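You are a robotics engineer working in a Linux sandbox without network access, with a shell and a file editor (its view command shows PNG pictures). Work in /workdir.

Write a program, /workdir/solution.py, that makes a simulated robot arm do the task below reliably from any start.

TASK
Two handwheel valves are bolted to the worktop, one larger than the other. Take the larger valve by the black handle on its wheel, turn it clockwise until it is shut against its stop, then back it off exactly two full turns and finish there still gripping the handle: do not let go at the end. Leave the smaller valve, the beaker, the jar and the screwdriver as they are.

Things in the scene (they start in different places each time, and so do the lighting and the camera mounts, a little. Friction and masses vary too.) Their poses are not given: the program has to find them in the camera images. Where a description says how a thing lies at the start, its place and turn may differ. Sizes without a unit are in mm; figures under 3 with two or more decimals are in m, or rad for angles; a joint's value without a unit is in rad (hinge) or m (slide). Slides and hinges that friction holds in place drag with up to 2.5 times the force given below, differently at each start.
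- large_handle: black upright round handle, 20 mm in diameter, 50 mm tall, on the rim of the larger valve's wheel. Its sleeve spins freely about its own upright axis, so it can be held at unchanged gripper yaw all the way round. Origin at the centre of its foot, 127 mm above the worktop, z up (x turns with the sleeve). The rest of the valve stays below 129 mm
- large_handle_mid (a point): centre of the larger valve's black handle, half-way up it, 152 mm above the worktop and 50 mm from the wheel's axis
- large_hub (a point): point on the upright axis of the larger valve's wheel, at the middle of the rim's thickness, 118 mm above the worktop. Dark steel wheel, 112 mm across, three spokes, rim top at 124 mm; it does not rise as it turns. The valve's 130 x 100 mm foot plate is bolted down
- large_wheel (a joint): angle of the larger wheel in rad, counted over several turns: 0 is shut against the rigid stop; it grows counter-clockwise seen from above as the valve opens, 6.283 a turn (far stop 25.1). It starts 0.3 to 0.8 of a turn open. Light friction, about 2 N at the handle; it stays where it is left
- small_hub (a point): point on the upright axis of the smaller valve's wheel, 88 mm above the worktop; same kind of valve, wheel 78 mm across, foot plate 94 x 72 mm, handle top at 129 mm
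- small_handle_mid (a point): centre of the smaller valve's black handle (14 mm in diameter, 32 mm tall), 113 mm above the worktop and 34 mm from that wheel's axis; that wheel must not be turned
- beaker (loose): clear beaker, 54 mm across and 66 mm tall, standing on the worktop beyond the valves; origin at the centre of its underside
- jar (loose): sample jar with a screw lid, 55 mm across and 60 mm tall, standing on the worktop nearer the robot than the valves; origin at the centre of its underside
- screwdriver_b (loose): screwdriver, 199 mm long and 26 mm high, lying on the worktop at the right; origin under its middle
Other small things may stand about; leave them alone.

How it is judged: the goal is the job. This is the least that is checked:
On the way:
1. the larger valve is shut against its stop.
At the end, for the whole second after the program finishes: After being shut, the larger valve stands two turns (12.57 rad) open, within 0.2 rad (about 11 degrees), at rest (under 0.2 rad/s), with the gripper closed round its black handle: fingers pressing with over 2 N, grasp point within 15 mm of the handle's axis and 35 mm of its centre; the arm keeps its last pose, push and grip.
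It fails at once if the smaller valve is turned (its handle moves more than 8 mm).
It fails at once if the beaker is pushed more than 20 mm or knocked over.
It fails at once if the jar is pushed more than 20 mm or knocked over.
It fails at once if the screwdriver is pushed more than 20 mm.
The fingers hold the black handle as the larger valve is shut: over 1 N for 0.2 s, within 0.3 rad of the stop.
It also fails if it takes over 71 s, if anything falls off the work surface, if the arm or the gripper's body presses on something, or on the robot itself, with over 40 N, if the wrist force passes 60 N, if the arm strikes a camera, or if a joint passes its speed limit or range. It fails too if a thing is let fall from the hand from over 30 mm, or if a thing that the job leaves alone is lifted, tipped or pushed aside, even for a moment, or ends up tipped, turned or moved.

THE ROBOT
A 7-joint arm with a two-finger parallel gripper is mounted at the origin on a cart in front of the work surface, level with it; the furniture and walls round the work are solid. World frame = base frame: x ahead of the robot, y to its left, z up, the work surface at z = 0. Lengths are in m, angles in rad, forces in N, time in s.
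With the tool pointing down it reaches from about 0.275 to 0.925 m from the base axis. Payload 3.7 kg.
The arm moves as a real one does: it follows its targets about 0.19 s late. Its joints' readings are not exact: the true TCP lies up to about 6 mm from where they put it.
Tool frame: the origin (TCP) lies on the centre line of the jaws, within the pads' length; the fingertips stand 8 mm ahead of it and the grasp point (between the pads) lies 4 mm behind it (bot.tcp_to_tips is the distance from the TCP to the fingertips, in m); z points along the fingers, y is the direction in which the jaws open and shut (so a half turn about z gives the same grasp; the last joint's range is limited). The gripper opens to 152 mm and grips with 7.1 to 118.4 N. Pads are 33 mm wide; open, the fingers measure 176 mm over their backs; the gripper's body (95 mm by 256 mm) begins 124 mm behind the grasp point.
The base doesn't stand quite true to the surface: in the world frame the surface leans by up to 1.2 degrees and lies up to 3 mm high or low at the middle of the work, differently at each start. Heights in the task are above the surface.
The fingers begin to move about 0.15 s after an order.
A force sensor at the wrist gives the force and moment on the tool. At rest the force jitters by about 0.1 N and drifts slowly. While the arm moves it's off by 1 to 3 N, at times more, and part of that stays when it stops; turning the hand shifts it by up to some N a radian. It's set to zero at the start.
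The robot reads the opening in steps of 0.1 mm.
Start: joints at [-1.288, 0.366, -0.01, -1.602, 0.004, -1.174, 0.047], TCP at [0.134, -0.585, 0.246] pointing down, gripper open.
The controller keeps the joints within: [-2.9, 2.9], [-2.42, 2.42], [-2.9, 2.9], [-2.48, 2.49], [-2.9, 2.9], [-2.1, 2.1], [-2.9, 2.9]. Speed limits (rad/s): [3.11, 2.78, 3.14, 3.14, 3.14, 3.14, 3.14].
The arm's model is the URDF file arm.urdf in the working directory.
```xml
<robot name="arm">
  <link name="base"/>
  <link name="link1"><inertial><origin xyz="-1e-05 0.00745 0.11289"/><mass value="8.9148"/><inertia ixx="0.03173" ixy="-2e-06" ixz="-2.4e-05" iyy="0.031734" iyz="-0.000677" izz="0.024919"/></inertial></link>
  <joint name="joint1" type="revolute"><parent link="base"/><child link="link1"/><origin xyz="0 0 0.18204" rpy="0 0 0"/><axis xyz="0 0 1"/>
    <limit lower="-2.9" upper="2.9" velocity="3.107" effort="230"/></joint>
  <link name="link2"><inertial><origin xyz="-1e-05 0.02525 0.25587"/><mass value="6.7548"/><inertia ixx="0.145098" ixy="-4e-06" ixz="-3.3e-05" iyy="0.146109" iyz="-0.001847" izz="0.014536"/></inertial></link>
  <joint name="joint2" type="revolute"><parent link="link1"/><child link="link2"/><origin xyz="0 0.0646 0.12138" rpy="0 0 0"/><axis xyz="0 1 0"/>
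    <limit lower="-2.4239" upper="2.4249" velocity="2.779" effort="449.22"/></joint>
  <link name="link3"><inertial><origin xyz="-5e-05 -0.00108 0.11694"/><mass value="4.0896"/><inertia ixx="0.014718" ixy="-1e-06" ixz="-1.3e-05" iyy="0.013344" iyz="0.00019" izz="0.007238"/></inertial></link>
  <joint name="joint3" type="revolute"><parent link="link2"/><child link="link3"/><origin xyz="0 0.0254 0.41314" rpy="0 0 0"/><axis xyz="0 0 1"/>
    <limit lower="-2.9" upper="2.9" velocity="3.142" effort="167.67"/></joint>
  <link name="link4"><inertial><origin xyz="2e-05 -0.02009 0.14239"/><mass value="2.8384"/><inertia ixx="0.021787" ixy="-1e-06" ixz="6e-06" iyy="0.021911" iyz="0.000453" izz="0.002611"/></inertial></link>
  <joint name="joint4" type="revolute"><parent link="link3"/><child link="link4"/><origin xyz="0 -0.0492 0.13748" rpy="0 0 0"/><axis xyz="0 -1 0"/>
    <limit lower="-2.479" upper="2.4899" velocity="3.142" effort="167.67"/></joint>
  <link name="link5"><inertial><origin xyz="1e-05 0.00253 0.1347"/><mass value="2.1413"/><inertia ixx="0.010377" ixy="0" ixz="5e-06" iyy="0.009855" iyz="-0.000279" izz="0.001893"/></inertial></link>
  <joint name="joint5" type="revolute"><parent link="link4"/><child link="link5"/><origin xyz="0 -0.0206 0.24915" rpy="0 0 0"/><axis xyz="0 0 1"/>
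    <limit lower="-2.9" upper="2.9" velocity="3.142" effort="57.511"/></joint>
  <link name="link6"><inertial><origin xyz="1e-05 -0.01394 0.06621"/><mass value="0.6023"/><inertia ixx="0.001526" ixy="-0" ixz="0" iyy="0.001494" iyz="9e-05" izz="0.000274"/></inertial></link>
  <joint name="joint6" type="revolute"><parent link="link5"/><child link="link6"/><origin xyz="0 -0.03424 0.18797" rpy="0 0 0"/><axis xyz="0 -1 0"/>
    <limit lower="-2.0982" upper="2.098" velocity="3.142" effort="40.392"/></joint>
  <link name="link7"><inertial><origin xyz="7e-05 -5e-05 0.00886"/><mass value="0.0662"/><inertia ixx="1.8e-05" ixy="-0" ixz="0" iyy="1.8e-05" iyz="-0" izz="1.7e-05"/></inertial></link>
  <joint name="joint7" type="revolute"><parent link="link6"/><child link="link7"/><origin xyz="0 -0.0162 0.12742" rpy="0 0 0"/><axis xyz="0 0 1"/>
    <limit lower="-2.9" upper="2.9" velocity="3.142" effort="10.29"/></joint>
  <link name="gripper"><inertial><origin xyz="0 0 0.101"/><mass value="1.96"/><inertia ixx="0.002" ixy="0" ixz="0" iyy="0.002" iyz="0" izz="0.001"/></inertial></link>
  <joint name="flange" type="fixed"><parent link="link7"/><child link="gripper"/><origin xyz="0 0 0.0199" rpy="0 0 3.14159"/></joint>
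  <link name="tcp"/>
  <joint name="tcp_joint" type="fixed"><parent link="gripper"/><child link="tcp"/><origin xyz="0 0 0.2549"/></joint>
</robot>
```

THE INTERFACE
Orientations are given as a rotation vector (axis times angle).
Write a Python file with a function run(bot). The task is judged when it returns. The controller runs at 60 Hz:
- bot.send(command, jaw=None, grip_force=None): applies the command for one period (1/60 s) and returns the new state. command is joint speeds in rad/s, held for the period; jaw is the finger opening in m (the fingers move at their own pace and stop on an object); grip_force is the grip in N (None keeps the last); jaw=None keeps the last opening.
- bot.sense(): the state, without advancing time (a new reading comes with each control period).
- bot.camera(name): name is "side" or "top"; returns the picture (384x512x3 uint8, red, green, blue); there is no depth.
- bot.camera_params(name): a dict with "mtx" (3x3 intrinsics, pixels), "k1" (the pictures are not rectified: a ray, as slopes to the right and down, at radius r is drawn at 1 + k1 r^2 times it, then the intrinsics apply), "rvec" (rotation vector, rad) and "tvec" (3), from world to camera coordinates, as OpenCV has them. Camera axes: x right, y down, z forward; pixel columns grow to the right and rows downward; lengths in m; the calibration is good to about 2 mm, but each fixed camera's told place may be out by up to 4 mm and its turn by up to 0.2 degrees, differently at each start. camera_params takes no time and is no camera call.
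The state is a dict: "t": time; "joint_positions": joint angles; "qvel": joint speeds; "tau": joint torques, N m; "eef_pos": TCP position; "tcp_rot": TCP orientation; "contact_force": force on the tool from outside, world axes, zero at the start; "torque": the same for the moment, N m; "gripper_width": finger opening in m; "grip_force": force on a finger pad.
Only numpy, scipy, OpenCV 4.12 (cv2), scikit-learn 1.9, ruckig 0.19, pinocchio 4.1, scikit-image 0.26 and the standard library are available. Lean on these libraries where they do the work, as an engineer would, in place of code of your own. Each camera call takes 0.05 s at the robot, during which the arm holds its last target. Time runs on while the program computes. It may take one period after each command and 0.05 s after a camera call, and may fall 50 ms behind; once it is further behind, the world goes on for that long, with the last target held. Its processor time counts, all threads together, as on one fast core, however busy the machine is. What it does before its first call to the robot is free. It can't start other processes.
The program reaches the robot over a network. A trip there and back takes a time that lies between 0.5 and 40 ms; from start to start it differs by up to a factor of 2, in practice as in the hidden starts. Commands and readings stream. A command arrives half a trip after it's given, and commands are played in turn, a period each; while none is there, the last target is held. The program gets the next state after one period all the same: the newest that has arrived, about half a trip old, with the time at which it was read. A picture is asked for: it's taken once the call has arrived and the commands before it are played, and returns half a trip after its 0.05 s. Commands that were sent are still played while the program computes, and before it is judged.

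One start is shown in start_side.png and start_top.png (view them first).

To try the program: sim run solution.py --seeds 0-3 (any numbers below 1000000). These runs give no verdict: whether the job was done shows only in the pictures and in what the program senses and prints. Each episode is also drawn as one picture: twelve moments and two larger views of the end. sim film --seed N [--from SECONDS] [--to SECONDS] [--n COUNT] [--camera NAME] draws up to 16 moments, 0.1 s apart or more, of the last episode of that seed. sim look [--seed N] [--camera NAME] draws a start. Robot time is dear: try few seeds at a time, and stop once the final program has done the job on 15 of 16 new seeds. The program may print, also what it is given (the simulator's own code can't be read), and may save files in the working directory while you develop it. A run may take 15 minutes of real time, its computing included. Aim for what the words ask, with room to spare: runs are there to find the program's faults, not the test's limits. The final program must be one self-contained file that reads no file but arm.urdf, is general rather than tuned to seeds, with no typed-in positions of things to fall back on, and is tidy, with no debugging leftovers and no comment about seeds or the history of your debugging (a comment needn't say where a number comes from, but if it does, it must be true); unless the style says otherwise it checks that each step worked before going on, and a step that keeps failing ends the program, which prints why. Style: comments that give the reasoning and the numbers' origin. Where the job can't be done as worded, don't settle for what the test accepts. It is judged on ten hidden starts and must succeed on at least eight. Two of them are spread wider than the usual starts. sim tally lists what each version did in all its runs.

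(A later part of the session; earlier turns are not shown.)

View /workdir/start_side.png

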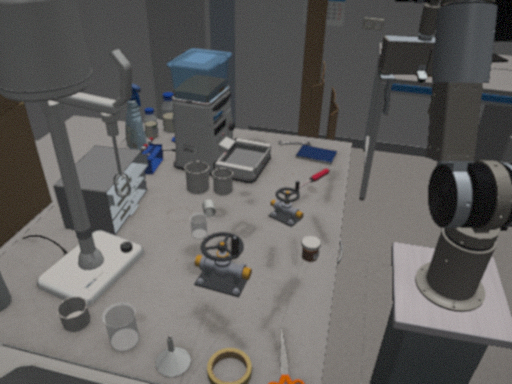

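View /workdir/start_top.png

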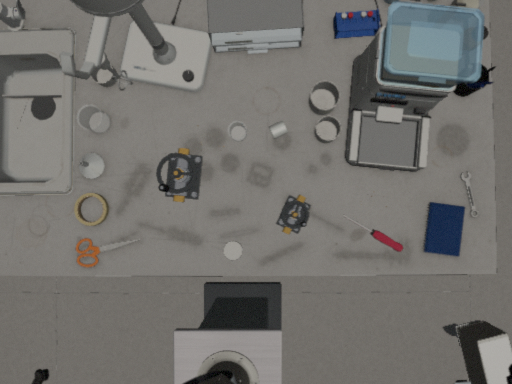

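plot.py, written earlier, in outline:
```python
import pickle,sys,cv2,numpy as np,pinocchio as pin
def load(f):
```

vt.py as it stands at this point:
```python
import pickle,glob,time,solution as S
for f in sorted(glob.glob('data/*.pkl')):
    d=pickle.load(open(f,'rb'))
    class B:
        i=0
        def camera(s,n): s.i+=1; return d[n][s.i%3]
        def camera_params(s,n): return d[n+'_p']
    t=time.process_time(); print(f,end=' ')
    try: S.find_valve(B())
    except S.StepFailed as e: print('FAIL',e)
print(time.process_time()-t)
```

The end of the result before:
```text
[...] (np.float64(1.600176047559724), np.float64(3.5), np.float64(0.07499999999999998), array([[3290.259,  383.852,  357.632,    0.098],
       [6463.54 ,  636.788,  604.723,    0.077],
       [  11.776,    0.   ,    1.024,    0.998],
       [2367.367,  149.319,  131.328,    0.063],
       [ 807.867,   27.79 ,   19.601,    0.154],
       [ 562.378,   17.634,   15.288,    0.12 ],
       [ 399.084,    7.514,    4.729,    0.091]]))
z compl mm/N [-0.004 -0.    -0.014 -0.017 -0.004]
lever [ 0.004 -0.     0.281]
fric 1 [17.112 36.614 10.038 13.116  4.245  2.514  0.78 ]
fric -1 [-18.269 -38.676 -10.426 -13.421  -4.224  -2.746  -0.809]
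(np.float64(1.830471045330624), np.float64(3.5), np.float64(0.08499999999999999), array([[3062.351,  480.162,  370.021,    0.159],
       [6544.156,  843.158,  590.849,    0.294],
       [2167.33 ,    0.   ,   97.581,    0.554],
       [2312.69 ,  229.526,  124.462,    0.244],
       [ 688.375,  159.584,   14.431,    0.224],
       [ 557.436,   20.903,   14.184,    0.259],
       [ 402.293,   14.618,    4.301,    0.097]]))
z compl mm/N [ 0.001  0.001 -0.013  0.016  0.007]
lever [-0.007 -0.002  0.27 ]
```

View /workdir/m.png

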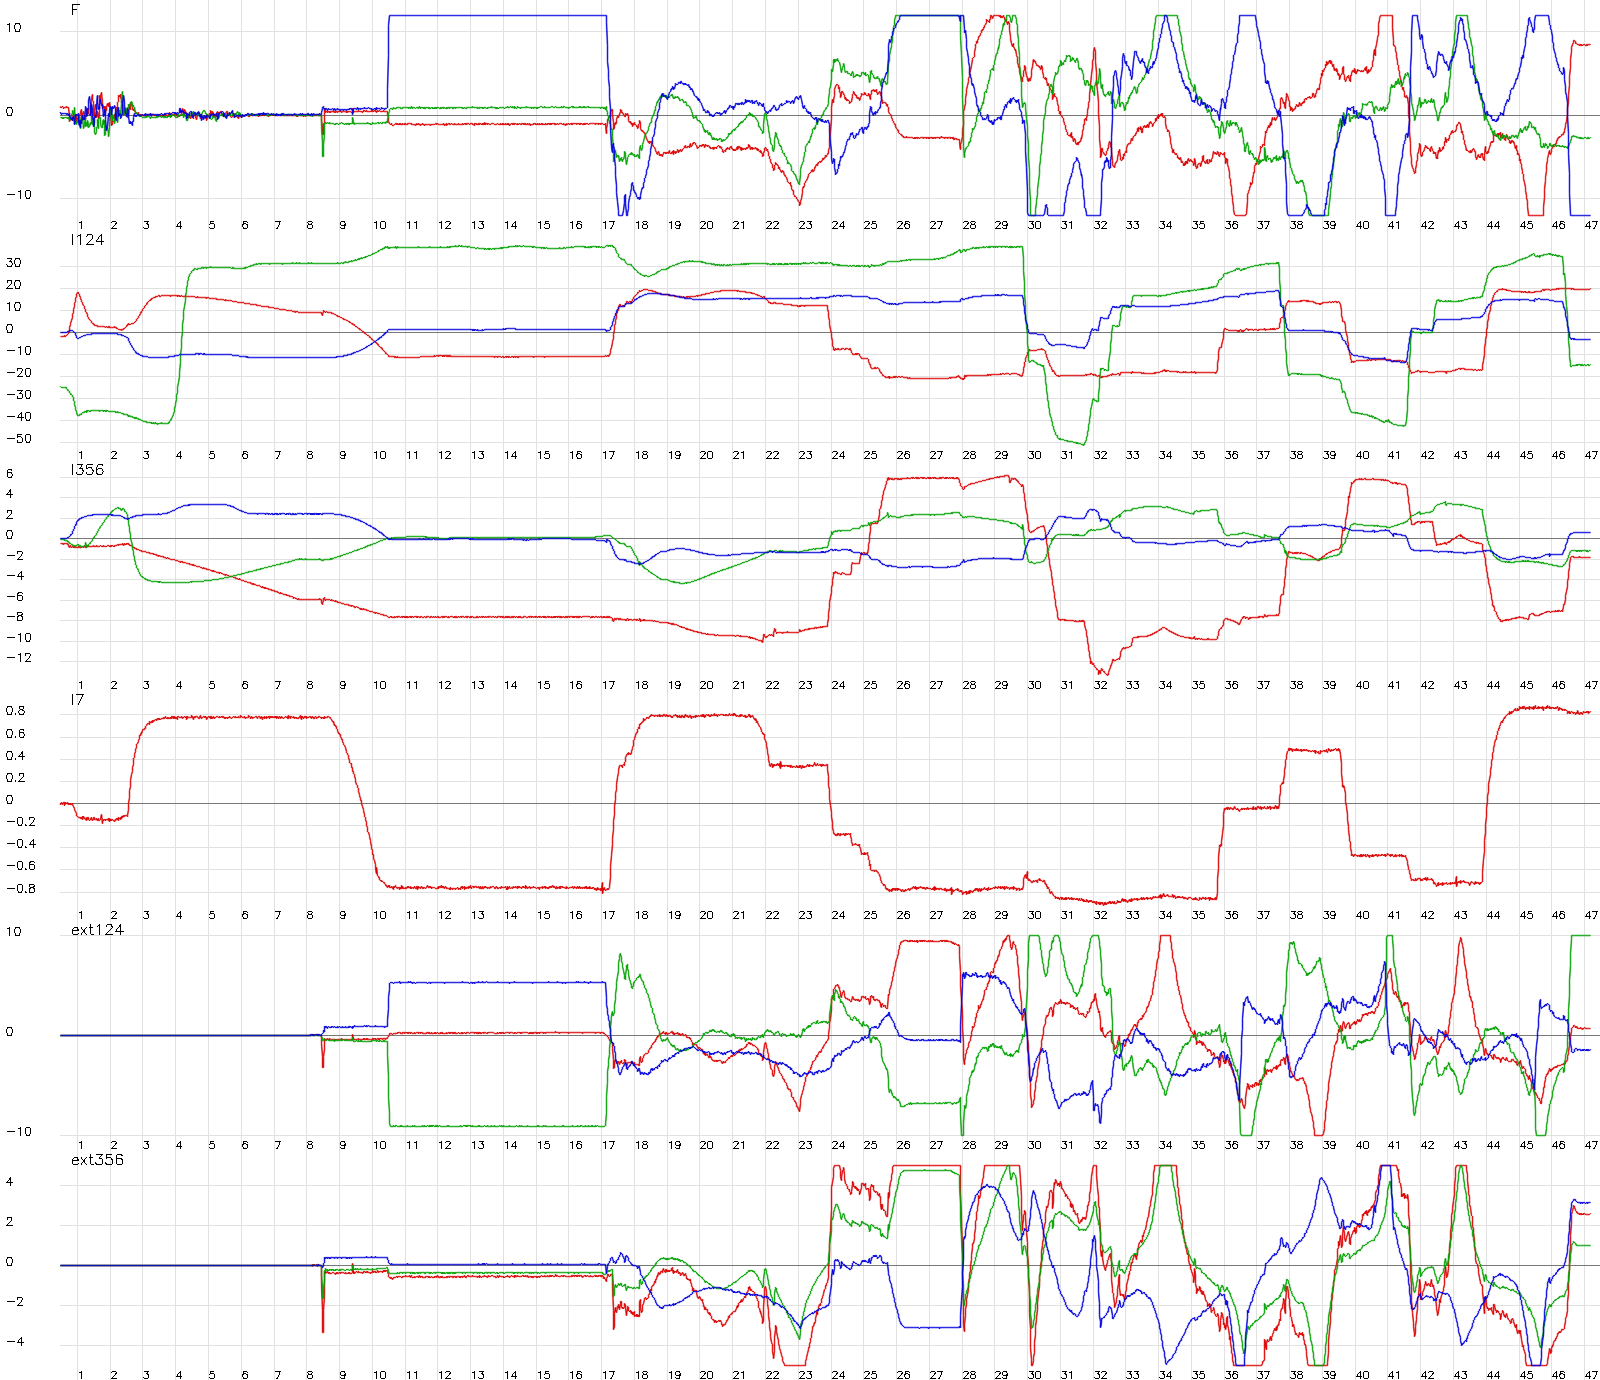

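```bash
cd /workdir; cp solution.py v_first.py; cat > solution.py <<'E'
"""Shut the larger handwheel valve, back it off two turns and keep hold of its handle.

1. Find the wheel and its handle in the two fixed cameras.
2. Grip the handle from above. Its sleeve spins, so the hand never has to turn with the wheel.
3. Crank clockwise until the wheel stands still against a clear push: that is the stop.
4. Crank back until the measured angle is two turns from the stop, and stay there.

The cameras only place the handle to within several mm. Once it is gripped, the hand's own
measured path gives the wheel's axis and angle far better, so the cranking relies on that.
"""
from collections import deque

import cv2
import numpy as np
import pinocchio as pin
from ruckig import InputParameter, Ruckig, Trajectory
from scipy import ndimage
from scipy.spatial.transform import Rotation

TURN = 2 * np.pi
UP = np.array([0.0, 0.0, 1.0])
FLAT = np.array([1.0, 1.0, 0.0])

# From the descriptions of the task and the robot (m, s).
DT = 1 / 60
CRANK = 0.050             # wheel's axis to the handle's axis, which stands on the middle of the rim
RIM_Z = 0.118
CAP_Z = 0.128             # brass cap on the hub: above the rim's top (124 mm), below 129 mm
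HANDLE_FOOT_Z = 0.127
HANDLE_TOP_Z = 0.177
HANDLE_WIDTH = 0.020
GRASP_BEHIND_TCP = 0.004
WRIST_TO_TCP = 0.402      # joint 6 to the TCP in arm.urdf
TIME_LIMIT = 71.0

# Joint servos, fitted to logged commands, angles and torques of this arm:
# torque = gravity + STIFFNESS * error + DAMPING * error rate + an integral term,
# where the error is taken from the target after a delay and two first-order lags.
STIFFNESS = np.array([3290, 6450, 2200, 2370, 810, 565, 400])      # N m/rad
DAMPING = np.array([360, 600, 100, 130, 20, 15, 4.7])              # N m s/rad
FRICTION = np.array([17.5, 37.0, 10.0, 13.3, 4.2, 2.5, 0.8])       # N m, sliding
SERVO_DELAY = 4           # periods
SERVO_LAG = 0.07          # s, each of the two lags

# Grasp.
GRASP_Z = 0.159           # tips 18 mm over the valve; surface and arm together may be ~14 mm out
TRAVEL_Z = 0.235          # tips 46 mm over the handle, the tallest thing under the hand's path
JAW_OPEN = 0.060          # 20 mm either side of the handle, against ~15 mm of error at worst
SOFT_GRIP = 10.0          # N: bounds the side push while only one finger touches
FIRM_GRIP = 50.0          # N: along the pads only friction drives the wheel, which needs up to 5 N
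WRIST_REACH = 0.65        # the bench's tall fixtures begin ~0.79 m from the base (triangulated)

# Cranking.
SHUT_SPEED = 0.28         # rad/s: 14 mm/s meets the stop gently, and 0.8 turn takes 18 s
OPEN_SPEED = 0.5          # rad/s: two turns take 25 s
CRANK_ACCELERATION = 0.6  # rad/s^2: full speed within a second
STOP_FORCE = 12.0         # N: above the wheel's friction (up to 5 N) plus sensor error (3 N)
FORCE_LIMIT = 45.0        # N: give up with room left below the wrist's 60 N
END_TOLERANCE = 0.05      # rad: a quarter of what the task allows
ATTEMPTS = 3


class StepFailed(Exception):
    """A step did not work; the message says why."""


def outward(angle):
    """Level unit vector(s) at the given angle(s) from the x axis."""
    return np.stack([np.cos(angle), np.sin(angle), np.zeros_like(angle)], axis=-1)


def bearing(vector):
    return np.arctan2(vector[1], vector[0])


def wrap(angle):
    return (angle + np.pi) % TURN - np.pi


# ------------------------------------------------------------------ vision

class View:
    """One camera's picture, averaged over three frames to quieten its noise."""

    def __init__(self, bot, name):
        rgb = np.mean([bot.camera(name) for _ in range(3)], axis=0, dtype=np.float32)
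        # Contrasts in both images are ratios, so they hardly change with the lighting.
        self.light = np.log(rgb.mean(axis=2) + 5)
        self.brass = (rgb[..., 0] - rgb[..., 2]) / np.median(rgb[::4, ::4])
        self.params = bot.camera_params(name)

    def sample(self, image, points):
        """The image's values where a 2-D array of world points is drawn."""
        p = self.params
        cam = points @ Rotation.from_rotvec(p["rvec"]).as_matrix().T + p["tvec"]
        slope = cam[..., :2] / cam[..., 2:]
        slope *= 1 + p["k1"] * np.sum(slope ** 2, axis=-1, keepdims=True)
        mtx = np.asarray(p["mtx"])
        pixel = slope @ mtx[:2, :2].T + mtx[:2, 2]
        return cv2.remap(image, pixel.astype(np.float32), None, cv2.INTER_CUBIC,
                         borderMode=cv2.BORDER_REPLICATE)


def level_grid(low, high, z, step):
    x, y = np.mgrid[low[0]:high[0]:step, low[1]:high[1]:step]
    return np.stack([x, y, np.full_like(x, z)], axis=-1)


def band_filter(image, step, bands):
    """Weighted sum of the means over concentric bands, each (inner radius, outer radius, weight)."""
    n = int(np.ceil(max(outer for _, outer, _ in bands) / step))
    radius = step * np.hypot(*np.mgrid[-n:n + 1, -n:n + 1])
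    kernel = np.zeros(radius.shape, np.float32)
    for inner, outer, weight in bands:
        band = (radius >= inner) & (radius <= outer)
        kernel[band] += weight / band.sum()
    return cv2.filter2D(image, -1, kernel)


def peak(grid, score):
    index = np.unravel_index(np.argmax(score), score.shape)
    return grid[index], score[index]


def rim_candidates(top, side):
    """Places where both cameras see a dark ring of the larger rim's size and height, best first.

    The smaller rim (radius 34 mm) falls inside the band that must be dark, so it does not score.
    """
    step = 0.002
    grid = level_grid((0.275, -0.6), (0.925, 0.6), RIM_Z, step)    # the bench within reach
    bands = [(0.036, 0.040, 0.5), (0.047, 0.053, -1.0), (0.060, 0.064, 0.5)]
    above, aside = (band_filter(v.sample(v.light, grid), step, bands) for v in (top, side))
    # Calibration and height errors shift the slanting view: allow it 16 mm either way.
    score = np.minimum(above, ndimage.maximum_filter(aside, 17))
    # In sample pictures the larger rim scored over 0.3 and nothing else much over 0.2.
    # The bar is lower than both because each candidate is checked for a cap and a handle.
    while score.max() > 0.15:
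        distance = np.linalg.norm(grid - peak(grid, score)[0], axis=-1)
        yield peak(grid, np.where(distance < 0.01, above, -np.inf))[0]
        score[distance < 0.03] = 0


def find_dot(view, image, near, within, z, bands):
    """Best match to a round pattern at height z close to a point: (its place, its contrast)."""
    step = 0.0005                                                  # about a fifth of a pixel
    grid = level_grid(near - 0.03, near + 0.03, z, step)
    score = band_filter(view.sample(image, grid), step, bands)
    score[np.linalg.norm((grid - near) * FLAT, axis=-1) > within] = -np.inf
    return peak(grid, score)


def darkest_upright(views, hub):
    """The place on the rim where a handle-sized upright is blackest in all views together."""
    places = hub * FLAT + CRANK * outward(np.radians(np.arange(0, 360, 2.0)))
    heights = np.linspace(HANDLE_FOOT_Z + 0.005, HANDLE_TOP_Z - 0.005, 6)
    body = 0.3 * HANDLE_WIDTH * outward(np.arange(8) * TURN / 8) + heights[:, None, None] * UP
    points = places[:, None] + body.reshape(-1, 3)
    return places[np.argmin(sum(v.sample(v.light, points).mean(axis=1) for v in views))]


def find_valve(bot):
    """Level positions of the larger wheel's axis and of its handle."""
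    cap_bands = [(0, 0.006, 1.0), (0.008, 0.011, -1.0)]            # brass dot on the steel hub
    top_bands = [(0, 0.003, 0.5), (0.0055, 0.009, -1.0), (0.012, 0.015, 0.5)]  # screw, black sleeve
    for _ in range(ATTEMPTS):
        top, side = View(bot, "top"), View(bot, "side")
        for rim in rim_candidates(top, side):
            hub, cap_contrast = find_dot(top, top.brass, rim, 0.007, CAP_Z, cap_bands)
            rough = darkest_upright((top, side), hub)
            handle, top_contrast = find_dot(top, top.light, rough, 0.015, HANDLE_TOP_Z, top_bands)
            # Sample pictures gave contrasts of about 0.5 or more and the crank to within 2.5 mm.
            crank = np.linalg.norm((handle - hub) * FLAT)
            if min(cap_contrast, top_contrast) > 0.22 and abs(crank - CRANK) < 0.005:
                return hub * FLAT, handle * FLAT
    raise StepFailed("the cameras show no wheel of the larger valve's size with a handle on its rim")


# ------------------------------------------------------------------ arm

def profile(length, speed):
    """Share of a jerk-limited move done at each period; full speed comes in under a second."""
    request, trajectory = InputParameter(1), Trajectory(1)
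    request.current_position, request.target_position = [0.0], [length]
    request.max_velocity, request.max_acceleration, request.max_jerk = [speed], [2 * speed], [10 * speed]
    Ruckig(1).calculate(request, trajectory)
    times = np.arange(DT, trajectory.duration + DT, DT)
    return [trajectory.at_time(min(t, trajectory.duration))[0][0] / length for t in times]


class Arm:
    """Streams targets for the grasp point, the point between the pads."""

    def __init__(self, bot):
        self.model = pin.buildModelFromUrdf("arm.urdf")
        self.frame = self.model.getFrameId("tcp")
        self.model.frames[self.frame].placement *= pin.SE3(np.eye(3), -GRASP_BEHIND_TCP * UP)
        self.data = self.model.createData()
        self.bot = bot
        self.state = bot.sense()
        self.q_sent = self.joints                  # the integral of all speeds sent
        self.in_transit = deque([self.joints] * SERVO_DELAY)
        self.lagged = np.array([self.joints] * 2)
        self.integral = np.zeros(7)
        self.force_zero = np.zeros(3)
        self.rotation = self.pose(self.joints).rotation
        self.anchor()

    @property
    def joints(self):
        return np.array(self.state["joint_positions"])

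    @property
    def position(self):
        return self.pose(self.joints).translation

    @property
    def force(self):
        return self.state["contact_force"] - self.force_zero

    def pose(self, q):
        pin.framesForwardKinematics(self.model, self.data, q)
        return self.data.oMf[self.frame].copy()

    def anchor(self):
        """Plan onward from where the arm really is, with no jump in what is sent."""
        self.q_plan, self.target = self.joints, self.position
        self.lead = self.q_sent - self.q_plan

    def joint_motion(self, shift, turn=(0, 0, 0)):
        """Joint motion for a small motion of the hand. Six joints suffice: joint 3 is left still."""
        jacobian = pin.computeFrameJacobian(self.model, self.data, self.q_plan, self.frame,
                                            pin.LOCAL_WORLD_ALIGNED)
        jacobian[:, 2] = 0
        return np.linalg.lstsq(jacobian, np.r_[shift, turn], rcond=1e-3)[0]

    def observe_integral(self):
        """The servos' integral term: the measured torque that the rest of their law leaves over."""
        self.in_transit.append(self.q_sent)
        share = 1 - np.exp(-DT / SERVO_LAG)
        self.lagged[0] += share * (self.in_transit.popleft() - self.lagged[0])
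        change = share * (self.lagged[0] - self.lagged[1])
        self.lagged[1] += change
        gravity = pin.computeGeneralizedGravity(self.model, self.data, self.joints)
        self.integral = (self.state["tau"] - gravity - STIFFNESS * (self.lagged[1] - self.joints)
                         - DAMPING * (change / DT - self.state["qvel"]))

    def cancel_friction(self, heading):
        """Lead each joint by just enough to beat its friction as the hand goes along heading.

        Under load the integral term mostly stands still, so a joint that reverses would stick
        for 2 * FRICTION / STIFFNESS, about 10 mrad or 6 mm; on the rigid handle that was seen
        to cost 30 to 40 N. A zero heading unloads the joints, and their friction holds the pose.
        """
        # The main joints move up to 1.5 to 2.5 rad/m, so this flips within a few degrees of crank.
        direction = np.tanh(self.joint_motion(heading) / 0.08)
        wanted = (FRICTION * direction - self.integral) / STIFFNESS
        self.lead += 0.3 * (wanted - self.lead)    # smoothed over 50 ms: joint speeds are noisy

    def step(self, target, **gripper):
        """Send one period's command, at no more than half the joints' speed limits."""
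        self.target = target
        pose = self.pose(self.q_plan)
        turn = pin.log3(self.rotation @ pose.rotation.T)
        self.q_plan = self.q_plan + self.joint_motion(target - pose.translation, turn)
        speed = (self.q_plan + self.lead - self.q_sent) / DT
        speed /= max(1.0, np.max(np.abs(speed) / (0.5 * self.model.velocityLimit)))
        self.q_sent = self.q_sent + speed * DT
        self.state = self.bot.send(speed, **gripper)
        self.observe_integral()

    def hold(self, seconds, **gripper):
        """Keep the target for a while; returns the mean force."""
        forces = []
        for _ in range(round(seconds / DT)):
            self.step(self.target, **gripper)
            forces.append(self.force)
        return np.mean(forces, axis=0)

    def relax(self):
        """Stay in place and stop pushing."""
        self.anchor()
        for _ in range(round(0.6 / DT)):           # three times the arm's lag
            self.cancel_friction(np.zeros(3))
            self.step(self.target)

    def move(self, goal, rotation, speed, force_limit):
        """Move through free space on an arc about the base, then zero the force reading."""
        start, end = (np.array([np.hypot(*p[:2]), bearing(p), p[2]]) for p in (self.target, goal))
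        first_rotation = self.rotation
        twist = pin.log3(rotation @ first_rotation.T)
        length = max(np.linalg.norm((end - start) * [1, end[0], 1]),
                     WRIST_TO_TCP * np.linalg.norm(twist), 1e-4)
        settle = [1.0] * round(0.5 / DT)           # lets the lagging arm arrive
        for share in profile(length, speed) + settle:
            radius, azimuth, z = start + share * (end - start)
            self.rotation = pin.exp3(share * twist) @ first_rotation
            self.step(radius * outward(azimuth) + z * UP)
            if np.linalg.norm(self.force) > force_limit:
                self.relax()
                raise StepFailed(f"the hand met something at {self.position.round(3)}")
        if np.linalg.norm(self.position - goal) > 0.008:           # more than friction explains
            raise StepFailed(f"the hand did not reach {goal.round(3)}")
        self.force_zero = self.force_zero + self.hold(0.15)


# ------------------------------------------------------------------ grasp

def hand_rotation(hub):
    """Fingers down, with the wide gripper body lying across the line from the base to the valve.

    At long reach the hand also leans back towards the base, to keep the wrist clear of the tall
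    fixtures. The lean is about the jaws' axis, so the flat pads still lie along the upright
    handle; at its largest, 0.3 rad, it lowers a corner of the 33 mm pads by 5 mm.
    """
    excess = np.linalg.norm(hub) + CRANK - WRIST_REACH
    lean = np.clip(excess / WRIST_TO_TCP, 0, 0.3)
    return Rotation.from_euler("ZYX", [bearing(hub), -lean, np.pi]).as_matrix()


def holds_handle(arm, grip):
    """Whether the jaws press on something 20 mm thick (the smaller handle is 14 mm)."""
    return abs(arm.state["gripper_width"] - HANDLE_WIDTH) < 0.002 and arm.state["grip_force"] > 0.7 * grip


def close_on_handle(arm):
    """Close softly at 25 mm/s, giving way to whichever finger touches first, then grip firmly."""
    jaw_axis = arm.rotation[:, 1]
    for elapsed in np.arange(0, 6.0, DT):          # 1.6 s to close, the rest to give way
        jaw = max(0.0, JAW_OPEN - 0.025 * elapsed)
        # 0.4 mm/s per N: against the servos' few N/mm this is well slower than the arm's lag.
        give = 0.0004 * DT * (arm.force @ jaw_axis) * jaw_axis
        arm.step(arm.target + give, jaw=jaw, grip_force=SOFT_GRIP)
        if arm.state["gripper_width"] < HANDLE_WIDTH + 0.001:
            arm.hold(0.2, jaw=0.0)
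            arm.hold(0.4, grip_force=FIRM_GRIP)
            break
    if not holds_handle(arm, FIRM_GRIP):
        raise StepFailed(f"the jaws stopped at {1000 * arm.state['gripper_width']:.1f} mm, not on the handle")


def take_handle(bot, arm):
    """Find and grip the handle; returns its bearing from the wheel's axis."""
    lookout = arm.target, arm.rotation             # the start pose hides neither valve
    for attempt in range(1, ATTEMPTS + 1):
        hub, handle = find_valve(bot)
        print(f"larger wheel at {hub[:2].round(3)}, its handle at {handle[:2].round(3)}")
        rotation = hand_rotation(hub)
        arm.hold(DT, jaw=JAW_OPEN, grip_force=SOFT_GRIP)
        # The force limits clear the sensor's error, which is larger while the hand swings round.
        arm.move(handle + TRAVEL_Z * UP, rotation, speed=0.4, force_limit=25)
        try:
            arm.move(handle + GRASP_Z * UP, rotation, speed=0.04, force_limit=8)
            close_on_handle(arm)
            return bearing(handle - hub)
        except StepFailed as failure:
            print(f"grasp {attempt} failed: {failure}")
            arm.hold(0.7, jaw=JAW_OPEN)
            arm.move(arm.target * FLAT + TRAVEL_Z * UP, rotation, speed=0.1, force_limit=FORCE_LIMIT)
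            arm.lead[:] = 0                        # in free space the integral term does its job
            arm.move(*lookout, speed=0.4, force_limit=25)
    raise StepFailed(f"the handle was not gripped in {ATTEMPTS} attempts")


# ------------------------------------------------------------------ cranking

class Crank:
    """Drives the gripped handle round its circle, which it learns from the hand's measured path."""

    def __init__(self, arm, angle):
        self.arm = arm
        arm.relax()
        self.angle = angle                         # measured bearing of the handle, unwrapped
        self.planned = angle
        self.speed = 0.0
        # Taken relative to the hand, the centre is free of the cameras' and the arm's offsets.
        # It is still uncertain along the rim, where the closing jaws may push the handle some mm.
        self.centre = arm.position - CRANK * outward(angle)
        self.covariance = 0.005 ** 2 * np.outer(self.tangent, self.tangent)

    @property
    def tangent(self):
        """The handle's direction of travel as the valve opens."""
        return outward(self.angle + TURN / 4)

    def track(self):
        """Kalman update of the centre from the fact that the hand is one crank length from it."""
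        spoke = self.arm.position - self.centre
        radial = outward(bearing(spoke))
        # A random walk of 0.1 mm in a second allows for creep in the pads, and 0.5 mm of
        # measurement error for their give under load.
        self.covariance += 0.0001 ** 2 * DT * np.diag(FLAT)
        gain = self.covariance @ radial / (radial @ self.covariance @ radial + 0.0005 ** 2)
        self.centre += gain * (spoke @ radial - CRANK)
        self.covariance -= np.outer(gain, radial @ self.covariance)
        # The worktop's lean lifts and lowers the handle by up to 1 mm: follow it, 0.5 s behind.
        self.centre[2] += spoke[2] * DT / 0.5
        self.angle += wrap(bearing(self.arm.position - self.centre) - self.angle)

    def step(self, direction, speed):
        """One period of turning (direction +1 opens, -1 shuts), with the checks that go with it."""
        arm = self.arm
        self.speed = min(speed, self.speed + CRANK_ACCELERATION * DT)
        self.planned += direction * self.speed * DT
        arm.cancel_friction(direction * outward(self.planned + TURN / 4))
        arm.step(self.centre + CRANK * outward(self.planned))
        self.track()
        self.planned += wrap(bearing(arm.target - self.centre) - self.planned)
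        if not holds_handle(arm, FIRM_GRIP):
            raise StepFailed("the handle slipped out of the jaws")
        if np.linalg.norm(arm.force) > FORCE_LIMIT:
            raise StepFailed(f"the wheel binds: {np.linalg.norm(arm.force):.0f} N at the wrist")
        if arm.state["t"] > TIME_LIMIT - 2:
            raise StepFailed("time ran out while turning")

    def rest(self):
        self.arm.relax()
        self.track()
        self.planned, self.speed = self.angle, 0.0

    def blocked(self):
        """Keep pressing for 0.6 s: at the stop the push stays and the wheel moves under 1.5 mm."""
        before = self.angle
        for _ in range(round(0.6 / DT)):
            self.step(-1, 0.0)
        return before - self.angle < 0.03 and self.arm.force @ self.tangent > 0.75 * STOP_FORCE

    def shut(self):
        """Turn clockwise against the stop; returns the handle's angle there."""
        start = self.angle
        while start - self.angle < 1.25 * TURN:    # the valve starts at most 0.8 turn open
            self.step(-1, SHUT_SPEED)
            if self.arm.force @ self.tangent > STOP_FORCE and self.blocked():
                print(f"shut after {(start - self.angle) / TURN:.2f} turn, "
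                      f"pressing on the stop with {self.arm.force @ self.tangent:.0f} N")
                stop = self.angle
                self.rest()
                return stop
        raise StepFailed("no stop within a turn and a quarter")

    def open_to(self, goal):
        """Turn counter-clockwise until the measured angle is at the goal, and rest there."""
        # Slow down in proportion to what is left, ending at 0.05 rad/s: at that speed the
        # lagging arm covers the last 0.01 rad by itself.
        while goal - self.angle > 0.01:
            self.step(+1, np.clip(1.5 * (goal - self.angle), 0.05, OPEN_SPEED))
        self.rest()
        if abs(goal - self.angle) > END_TOLERANCE:
            raise StepFailed(f"the wheel came to rest {self.angle - goal:+.2f} rad from its goal")
        if not holds_handle(self.arm, FIRM_GRIP):
            raise StepFailed("the handle is no longer in the jaws")


def run(bot):
    arm = Arm(bot)
    try:
        crank = Crank(arm, take_handle(bot, arm))
        stop = crank.shut()
        crank.open_to(stop + 2 * TURN)
        print(f"done: {(crank.angle - stop) / TURN:.3f} turns open, "
              f"handle held with {arm.state['grip_force']:.0f} N")
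    except StepFailed as failure:
        arm.relax()
        print(f"stopped: {failure}")
E
cat > surro.py <<'E'
# my own rough model of arm + wheel, from the logged fits
import sys,importlib,numpy as np,pinocchio as pin
from scipy.optimize import lsq_linear
m=pin.buildModelFromUrdf('arm.urdf');D=m.createData();fr=m.getFrameId('tcp')
Kp=np.array([3290,6450,2400,2370,810,565,400.]);Kd=np.array([360,600,100,130,20,15,4.7]);Fc=np.array([17.5,37,10,13.3,4.2,2.5,.8])
class Bot:
    def __init__(s,hub,ang,err,opn,fs=1,dl=14,gate=7,wf=4):
        s.q=np.array([-1.288,.366,-.01,-1.602,.004,-1.174,.047]);s.v=np.zeros(7);s.c=s.q.copy();s.buf=[s.q.copy()]*dl;s.x1=s.q.copy();s.x=s.q.copy();s.I=np.zeros(7);s.t=0;s.F=np.zeros(3);s.w=.06;s.g=10;s.j=.06;s.on=False;s.f=np.zeros(7)
        s.a=ang+err;s.stop=s.a-opn;s.fs=fs;s.gate=gate;s.wf=wf;s.log=[];s.r=np.random.default_rng(0)
    def p(s):pin.framesForwardKinematics(m,D,s.q);return D.oMf[fr].translation.copy()
    def sense(s):return dict(t=s.t,joint_positions=s.q.copy(),qvel=s.v+s.r.normal(0,.0015,7),tau=getattr(s,'tau',0)+pin.computeGeneralizedGravity(m,D,s.q),eef_pos=s.p(),contact_force=s.F.copy(),torque=np.zeros(3),gripper_width=s.w,grip_force=s.g*s.on)
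    def h(s):return .05*np.array([np.cos(s.a),np.sin(s.a),.02*np.cos(s.a)])
    def send(s,c,jaw=None,grip_force=None):
        if jaw is not None:s.w=max(jaw,.02)
        if grip_force:s.g=grip_force
        if s.w<=.02 and not s.on:s.on=True;s.cen=s.p()-s.h()
        h=1/240;M=pin.crba(m,D,s.q)+np.diag([2,3,1,1,.2,.1,.02])
        for _ in range(4):
            s.c=s.c+c*h;s.buf.append(s.c);s.x1+=h/.068*(s.buf.pop(0)-s.x1);xd=(s.x1-s.x)/.068;s.x+=h*xd
            e=s.x-s.q
            if np.linalg.norm(s.F)<s.gate:s.I+=h*4.5*Kp*e
            A=M+h*np.diag(Kd);b=Kp*e+Kd*xd+s.I
            if s.on:
                J=pin.computeFrameJacobian(m,D,s.q,fr,pin.LOCAL_WORLD_ALIGNED)[:3];p=s.p();K=60e3
                ft=K*(p-s.cen-s.h())@[-np.sin(s.a),np.cos(s.a),0];s.a=max(s.stop,s.a+np.sign(ft)*max(abs(ft)-s.wf,0)/K/.05)
                s.F=-K*(p-s.cen-s.h());b=b+J.T@s.F;A=A+h*100*J.T@J
            Ai=np.linalg.inv(A);v=Ai@(M@s.v+h*(b+s.f));lim=Fc*s.fs*(1+.2*(abs(s.v)<1e-3))
            for it in range(4):
                for j in range(7):
                    n=min(max(s.f[j]-v[j]/Ai[j,j]/h,-lim[j]),lim[j]);v+=Ai[:,j]*h*(n-s.f[j]);s.f[j]=n
            s.v=v;s.q=s.q+h*v;s.tau=Kp*e+Kd*(xd-v)+s.I
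        s.t+=1/60;s.log.append(np.r_[s.t,s.F,s.a-s.stop]);return s.sense()
def go(a):
    S=importlib.import_module(sys.argv[1]);b=Bot(*a);hub=np.r_[a[0],0]
    for kv in sys.argv[2:]:exec('S.'+kv)
    S.find_valve=(lambda _:(hub,a[1])) if 'first' in sys.argv[1] else lambda _:(hub,hub+.05*S.outward(a[1]))
    S.print=lambda *a:None;S.run(b);L=np.array(b.log);F=np.linalg.norm(L[:,1:4],axis=1)
    print(a,'t %.0f peak %.1f p95 %.1f min %.3f enderr %.3f'%(b.t,F.max(),np.percentile(F,95),L[:,4].min(),L[-1,4]-4*np.pi));return L
if __name__=='__main__':
    from multiprocessing import Pool
    from plot import panel,cv2
    R=Pool(4).map(go,[((.571,-.283),2.4,0,2.3),((.684,.128),2.6,.08,3),((.45,0),-2,-.2,5,1.12,17,9,2),((.6,.2),3,.2,4,.88,11,6,5)])
    cv2.imwrite('m.png',np.vstack([panel(L[:,0],L[:,1:4],'F') for L in R]))
E
export OMP_NUM_THREADS=1 OPENBLAS_NUM_THREADS=1; time python3 surro.py v_first; python3 surro.py solution
python3 - <<'E'
from plot import *
from scipy.optimize import least_squares as ls
d=load('logs/96343024.pkl');k=d['t']>17;P=d['eef_pos'][k];r=ls(lambda c:1e3*(np.linalg.norm(P[:,:2]-c[:2],axis=1)-c[2]),[.57,-.28,.05]);print(r.x,r.fun.std(),abs(r.fun).max())
u=(P[:,:2]-r.x[:2])/.05;Fr=(u*d['contact_force'][k,:2]).sum(1)
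cv2.imwrite('m.png',np.vstack([cv2.imread('m.png'),panel(d['t'][k],np.c_[r.fun,-Fr/50],'real: radial resid mm, -Fr/50')]))
E
```

View /workdir/m.png

```text
((0.684, 0.128), 2.6, 0.08, 3) t 32 peak 70.1 p95 41.2 min 0.183 enderr -12.148
((0.45, 0), -2, -0.2, 5, 1.12, 17, 9, 2) t 37 peak 47.4 p95 44.3 min 0.525 enderr -12.041
((0.571, -0.283), 2.4, 0, 2.3) t 47 peak 41.5 p95 19.5 min 0.000 enderr -0.052
((0.6, 0.2), 3, 0.2, 4, 0.88, 11, 6, 5) t 55 peak 34.2 p95 20.5 min 0.000 enderr -0.253
((0.571, -0.283), 2.4, 0, 2.3) t 46 peak 22.0 p95 14.8 min 0.000 enderr -0.014
((0.684, 0.128), 2.6, 0.08, 3) t 49 peak 20.3 p95 14.8 min 0.000 enderr -0.004
((0.6, 0.2), 3, 0.2, 4, 0.88, 11, 6, 5) t 53 peak 32.2 p95 15.0 min 0.000 enderr -0.015
((0.45, 0), -2, -0.2, 5, 1.12, 17, 9, 2) t 56 peak 23.8 p95 15.4 min 0.000 enderr -0.010
[ 0.57140995 -0.28424558  0.04999524] 0.27069946407068274 0.8006223975100744

real	0m2.379s
user	0m5.794s
sys	0m0.150s
```

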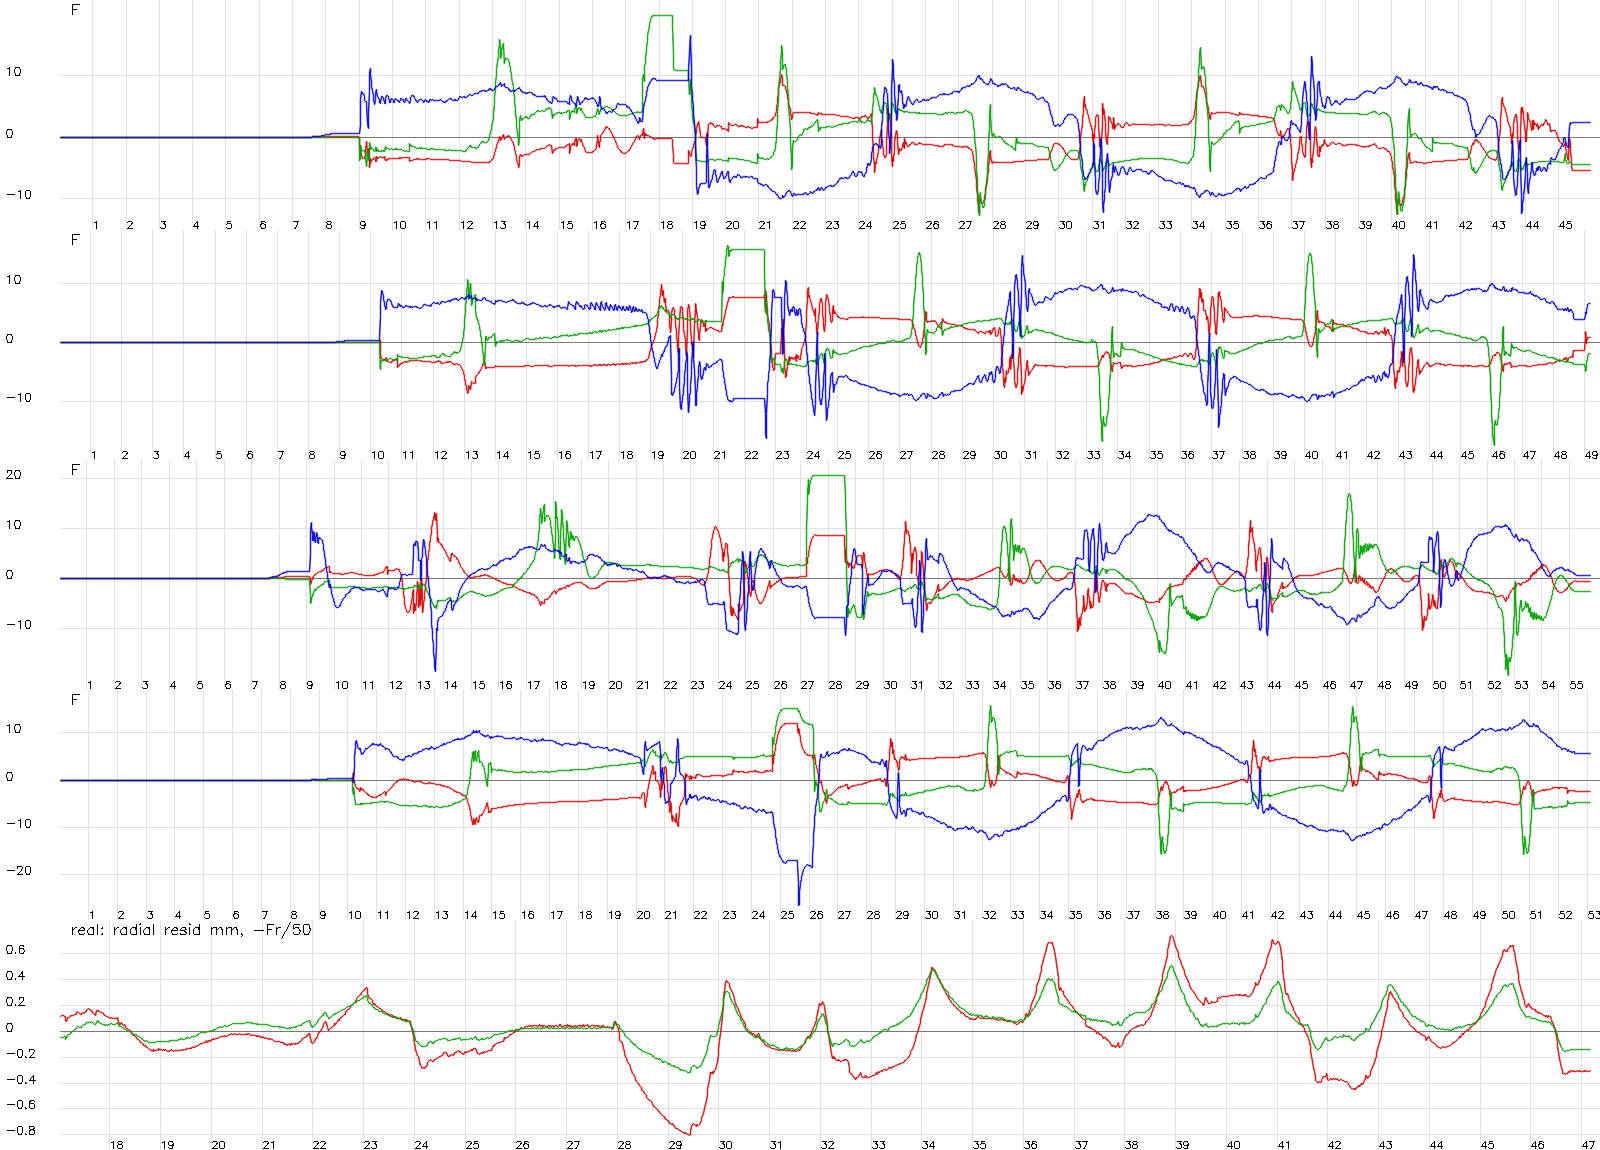

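```bash
cd /workdir; sed -i 's/try: S.find_valve(B())/try: print(S.find_valve(B()))/' vt.py; python3 vt.py; cat solution.py wrap.txt > dev.py; sim run dev.py --seeds 3-4; python3 plot.py 5 96343024 94568663
```

View /workdir/m.png

```text
data/s0.pkl (array([0.5995, 0.1735, 0.    ]), array([0.57511074, 0.12704915, 0.        ]))
data/s1.pkl (array([ 0.471, -0.244,  0.   ]), array([ 0.42443692, -0.23121813,  0.        ]))
data/s10.pkl (array([0.6045, 0.092 , 0.    ]), array([0.58854915, 0.04344717, 0.        ]))
data/s11.pkl (array([0.576 , 0.2465, 0.    ]), array([0.52725961, 0.25818241, 0.        ]))
data/s2.pkl (array([0.5705, 0.045 , 0.    ]), array([0.52344717, 0.05995085, 0.        ]))
data/s3.pkl (array([ 0.571, -0.283,  0.   ]), array([ 0.53234276, -0.24804347,  0.        ]))
data/s4.pkl (array([0.6845, 0.128 , 0.    ]), array([0.6420603 , 0.15341856, 0.        ]))
data/s5.pkl (array([ 0.5995, -0.084 ,  0.    ]), array([ 0.58504915, -0.13205283,  0.        ]))
data/s6.pkl (array([0.5295, 0.1645, 0.    ]), array([0.50989899, 0.20998463, 0.        ]))
data/s7.pkl (array([ 0.622, -0.094,  0.   ]), array([ 0.5709866 , -0.08854134,  0.        ]))
data/s8.pkl (array([0.552, 0.14 , 0.   ]), array([0.50464081, 0.12326967, 0.        ]))
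data/s9.pkl (array([ 0.576, -0.015,  0.   ]), array([ 0.53032273, -0.03533683,  0.        ]))
0.07813942000000007
seed 3: ran (47.55 s, 0.15 s of it while the program computed)
  peaks (forces smoothed over 0.04 s; joint_speed as a share of its limit): {'wrist_N': 22.78, 'joint_speed': 0.22}
  printed:
    larger wheel at [ 0.571 -0.283], its handle at [ 0.532 -0.248]
    shut after 0.36 turn, pressing on the stop with 19 N
    done: 1.999 turns open, handle held with 50 N
    logs/96343024.pkl
seed 4: ran (53.33 s, 0.15 s of it while the program computed)
  peaks (forces smoothed over 0.04 s; joint_speed as a share of its limit): {'wrist_N': 38.34, 'joint_speed': 0.21}
  printed:
    larger wheel at [0.684 0.128], its handle at [0.642 0.153]
    shut after 0.57 turn, pressing on the stop with 22 N
    done: 1.999 turns open, handle held with 50 N
    logs/94568663.pkl
seed 3 drawn, picture: /workdir/pics/film_16_3.png
seed 4 drawn, picture: /workdir/pics/film_16_4.png
2 run
```

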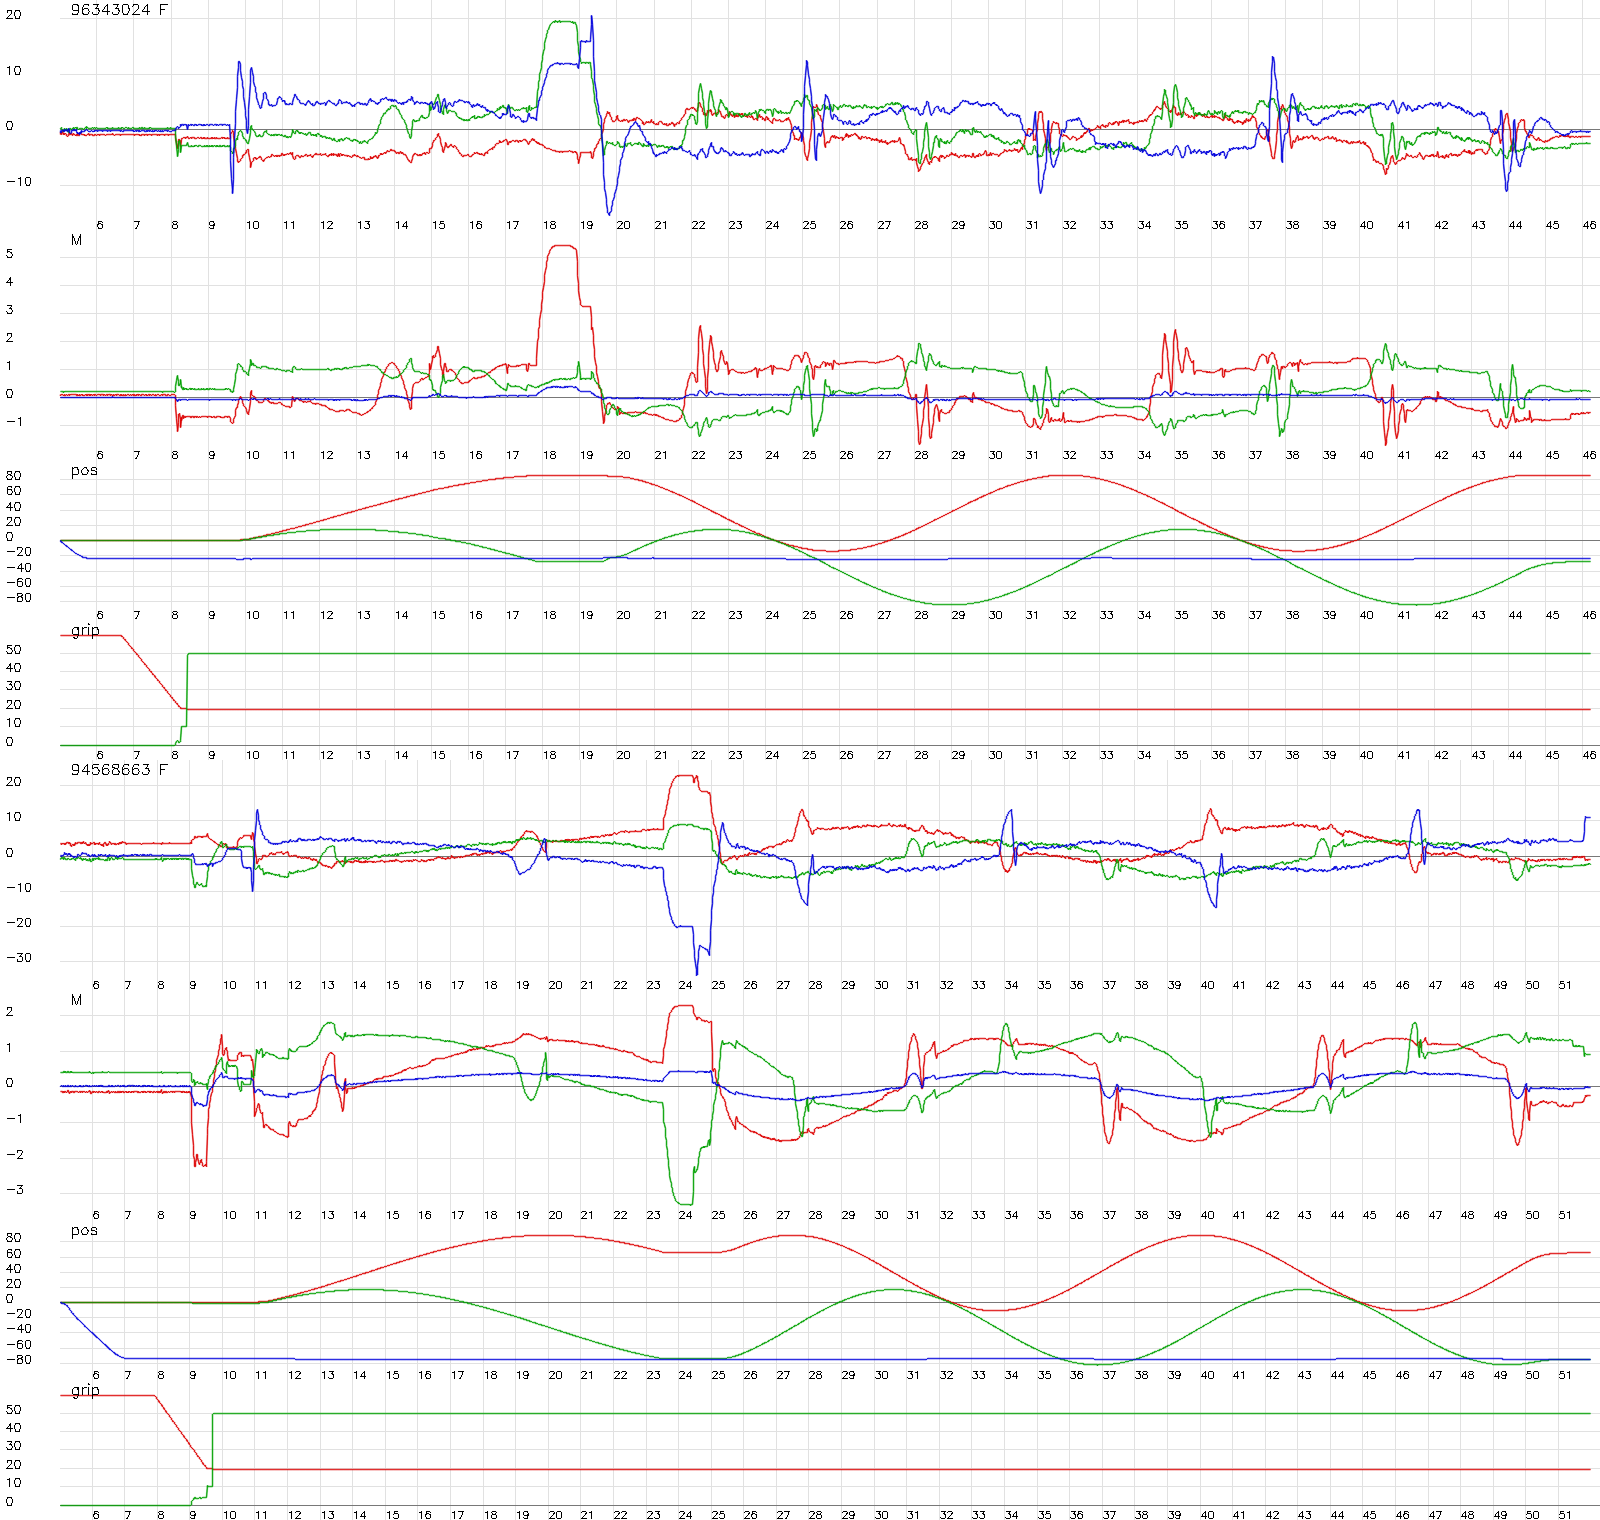

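```bash
cd /workdir; export OMP_NUM_THREADS=1 OPENBLAS_NUM_THREADS=1
cat > sweep.py <<'E'
import surro,numpy as np,sys
from multiprocessing import Pool
surro.print=lambda *a:None
r=np.random.default_rng(1)
C=[((r.uniform(.42,.72),r.uniform(-.3,.25)),r.uniform(1.5,4.5),r.uniform(-.15,.15),r.uniform(1.8,5.1),r.uniform(.95,1.05),int(r.integers(12,18)),r.uniform(6,12),r.uniform(2,5)) for _ in range(24)]
R=Pool(4).map(surro.go,C);P=np.array([np.linalg.norm(L[:,1:4],axis=1).max() for L in R])
print(sys.argv[1:],'peak mean %.1f max %.1f'%(P.mean(),P.max()),'t',max(L[-1,0] for L in R).round(),'err',max(abs(L[-1,4]-4*np.pi) for L in R).round(3),'endF',max(np.linalg.norm(L[-1,1:4]) for L in R).round(1))
E
python3 - <<'E'
s=open('solution.py').read()
a=s.replace("""                stop = self.angle
                self.rest()
                return stop
""","""                return self.angle
""");open('va.py','w').write(a)
b=a.replace("""        before = self.angle
        for _ in""","""        before = self.angle
        self.planned += self.speed * BACK
        for _ in""")+"\nBACK=.1\n";open('vb.py','w').write(b)
c=b.replace("wanted = (FRICTION * direction - self.integral) / STIFFNESS","""J = pin.computeFrameJacobian(self.model, self.data, self.q_plan, self.frame,pin.LOCAL_WORLD_ALIGNED)[:3]
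        wanted = (FRICTION * direction - self.integral + G*J.T@(self.force-heading*(heading@self.force))) / STIFFNESS""")+"G=.6\n";open('vc.py','w').write(c)
E
for v in solution va vb "vb BACK=.17" "vc BACK=0" vc "vc G=1" "vc G=.6 STOP_FORCE=10 SHUT_SPEED=.24" "vb STOP_FORCE=10 SHUT_SPEED=.24"; do python3 sweep.py $v; done
```

```text
['solution'] peak mean 27.6 max 42.3 t 56.0 err 0.018 endF 16.4
['va'] peak mean 25.3 max 33.4 t 56.0 err 0.018 endF 16.3
['vb'] peak mean 23.0 max 29.4 t 56.0 err 0.017 endF 16.4
['vb', 'BACK=.17'] peak mean 22.7 max 28.9 t 56.0 err 0.016 endF 16.4
['vc', 'BACK=0'] peak mean 22.4 max 27.0 t 56.0 err 0.017 endF 15.0
['vc'] peak mean 20.6 max 23.7 t 56.0 err 0.014 endF 14.9
['vc', 'G=1'] peak mean 19.7 max 22.9 t 56.0 err 0.015 endF 14.7
['vc', 'G=.6', 'STOP_FORCE=10', 'SHUT_SPEED=.24'] peak mean 19.6 max 24.0 t 58.0 err 0.015 endF 15.0
['vb', 'STOP_FORCE=10', 'SHUT_SPEED=.24'] peak mean 21.8 max 25.7 t 59.0 err 0.015 endF 16.3
```

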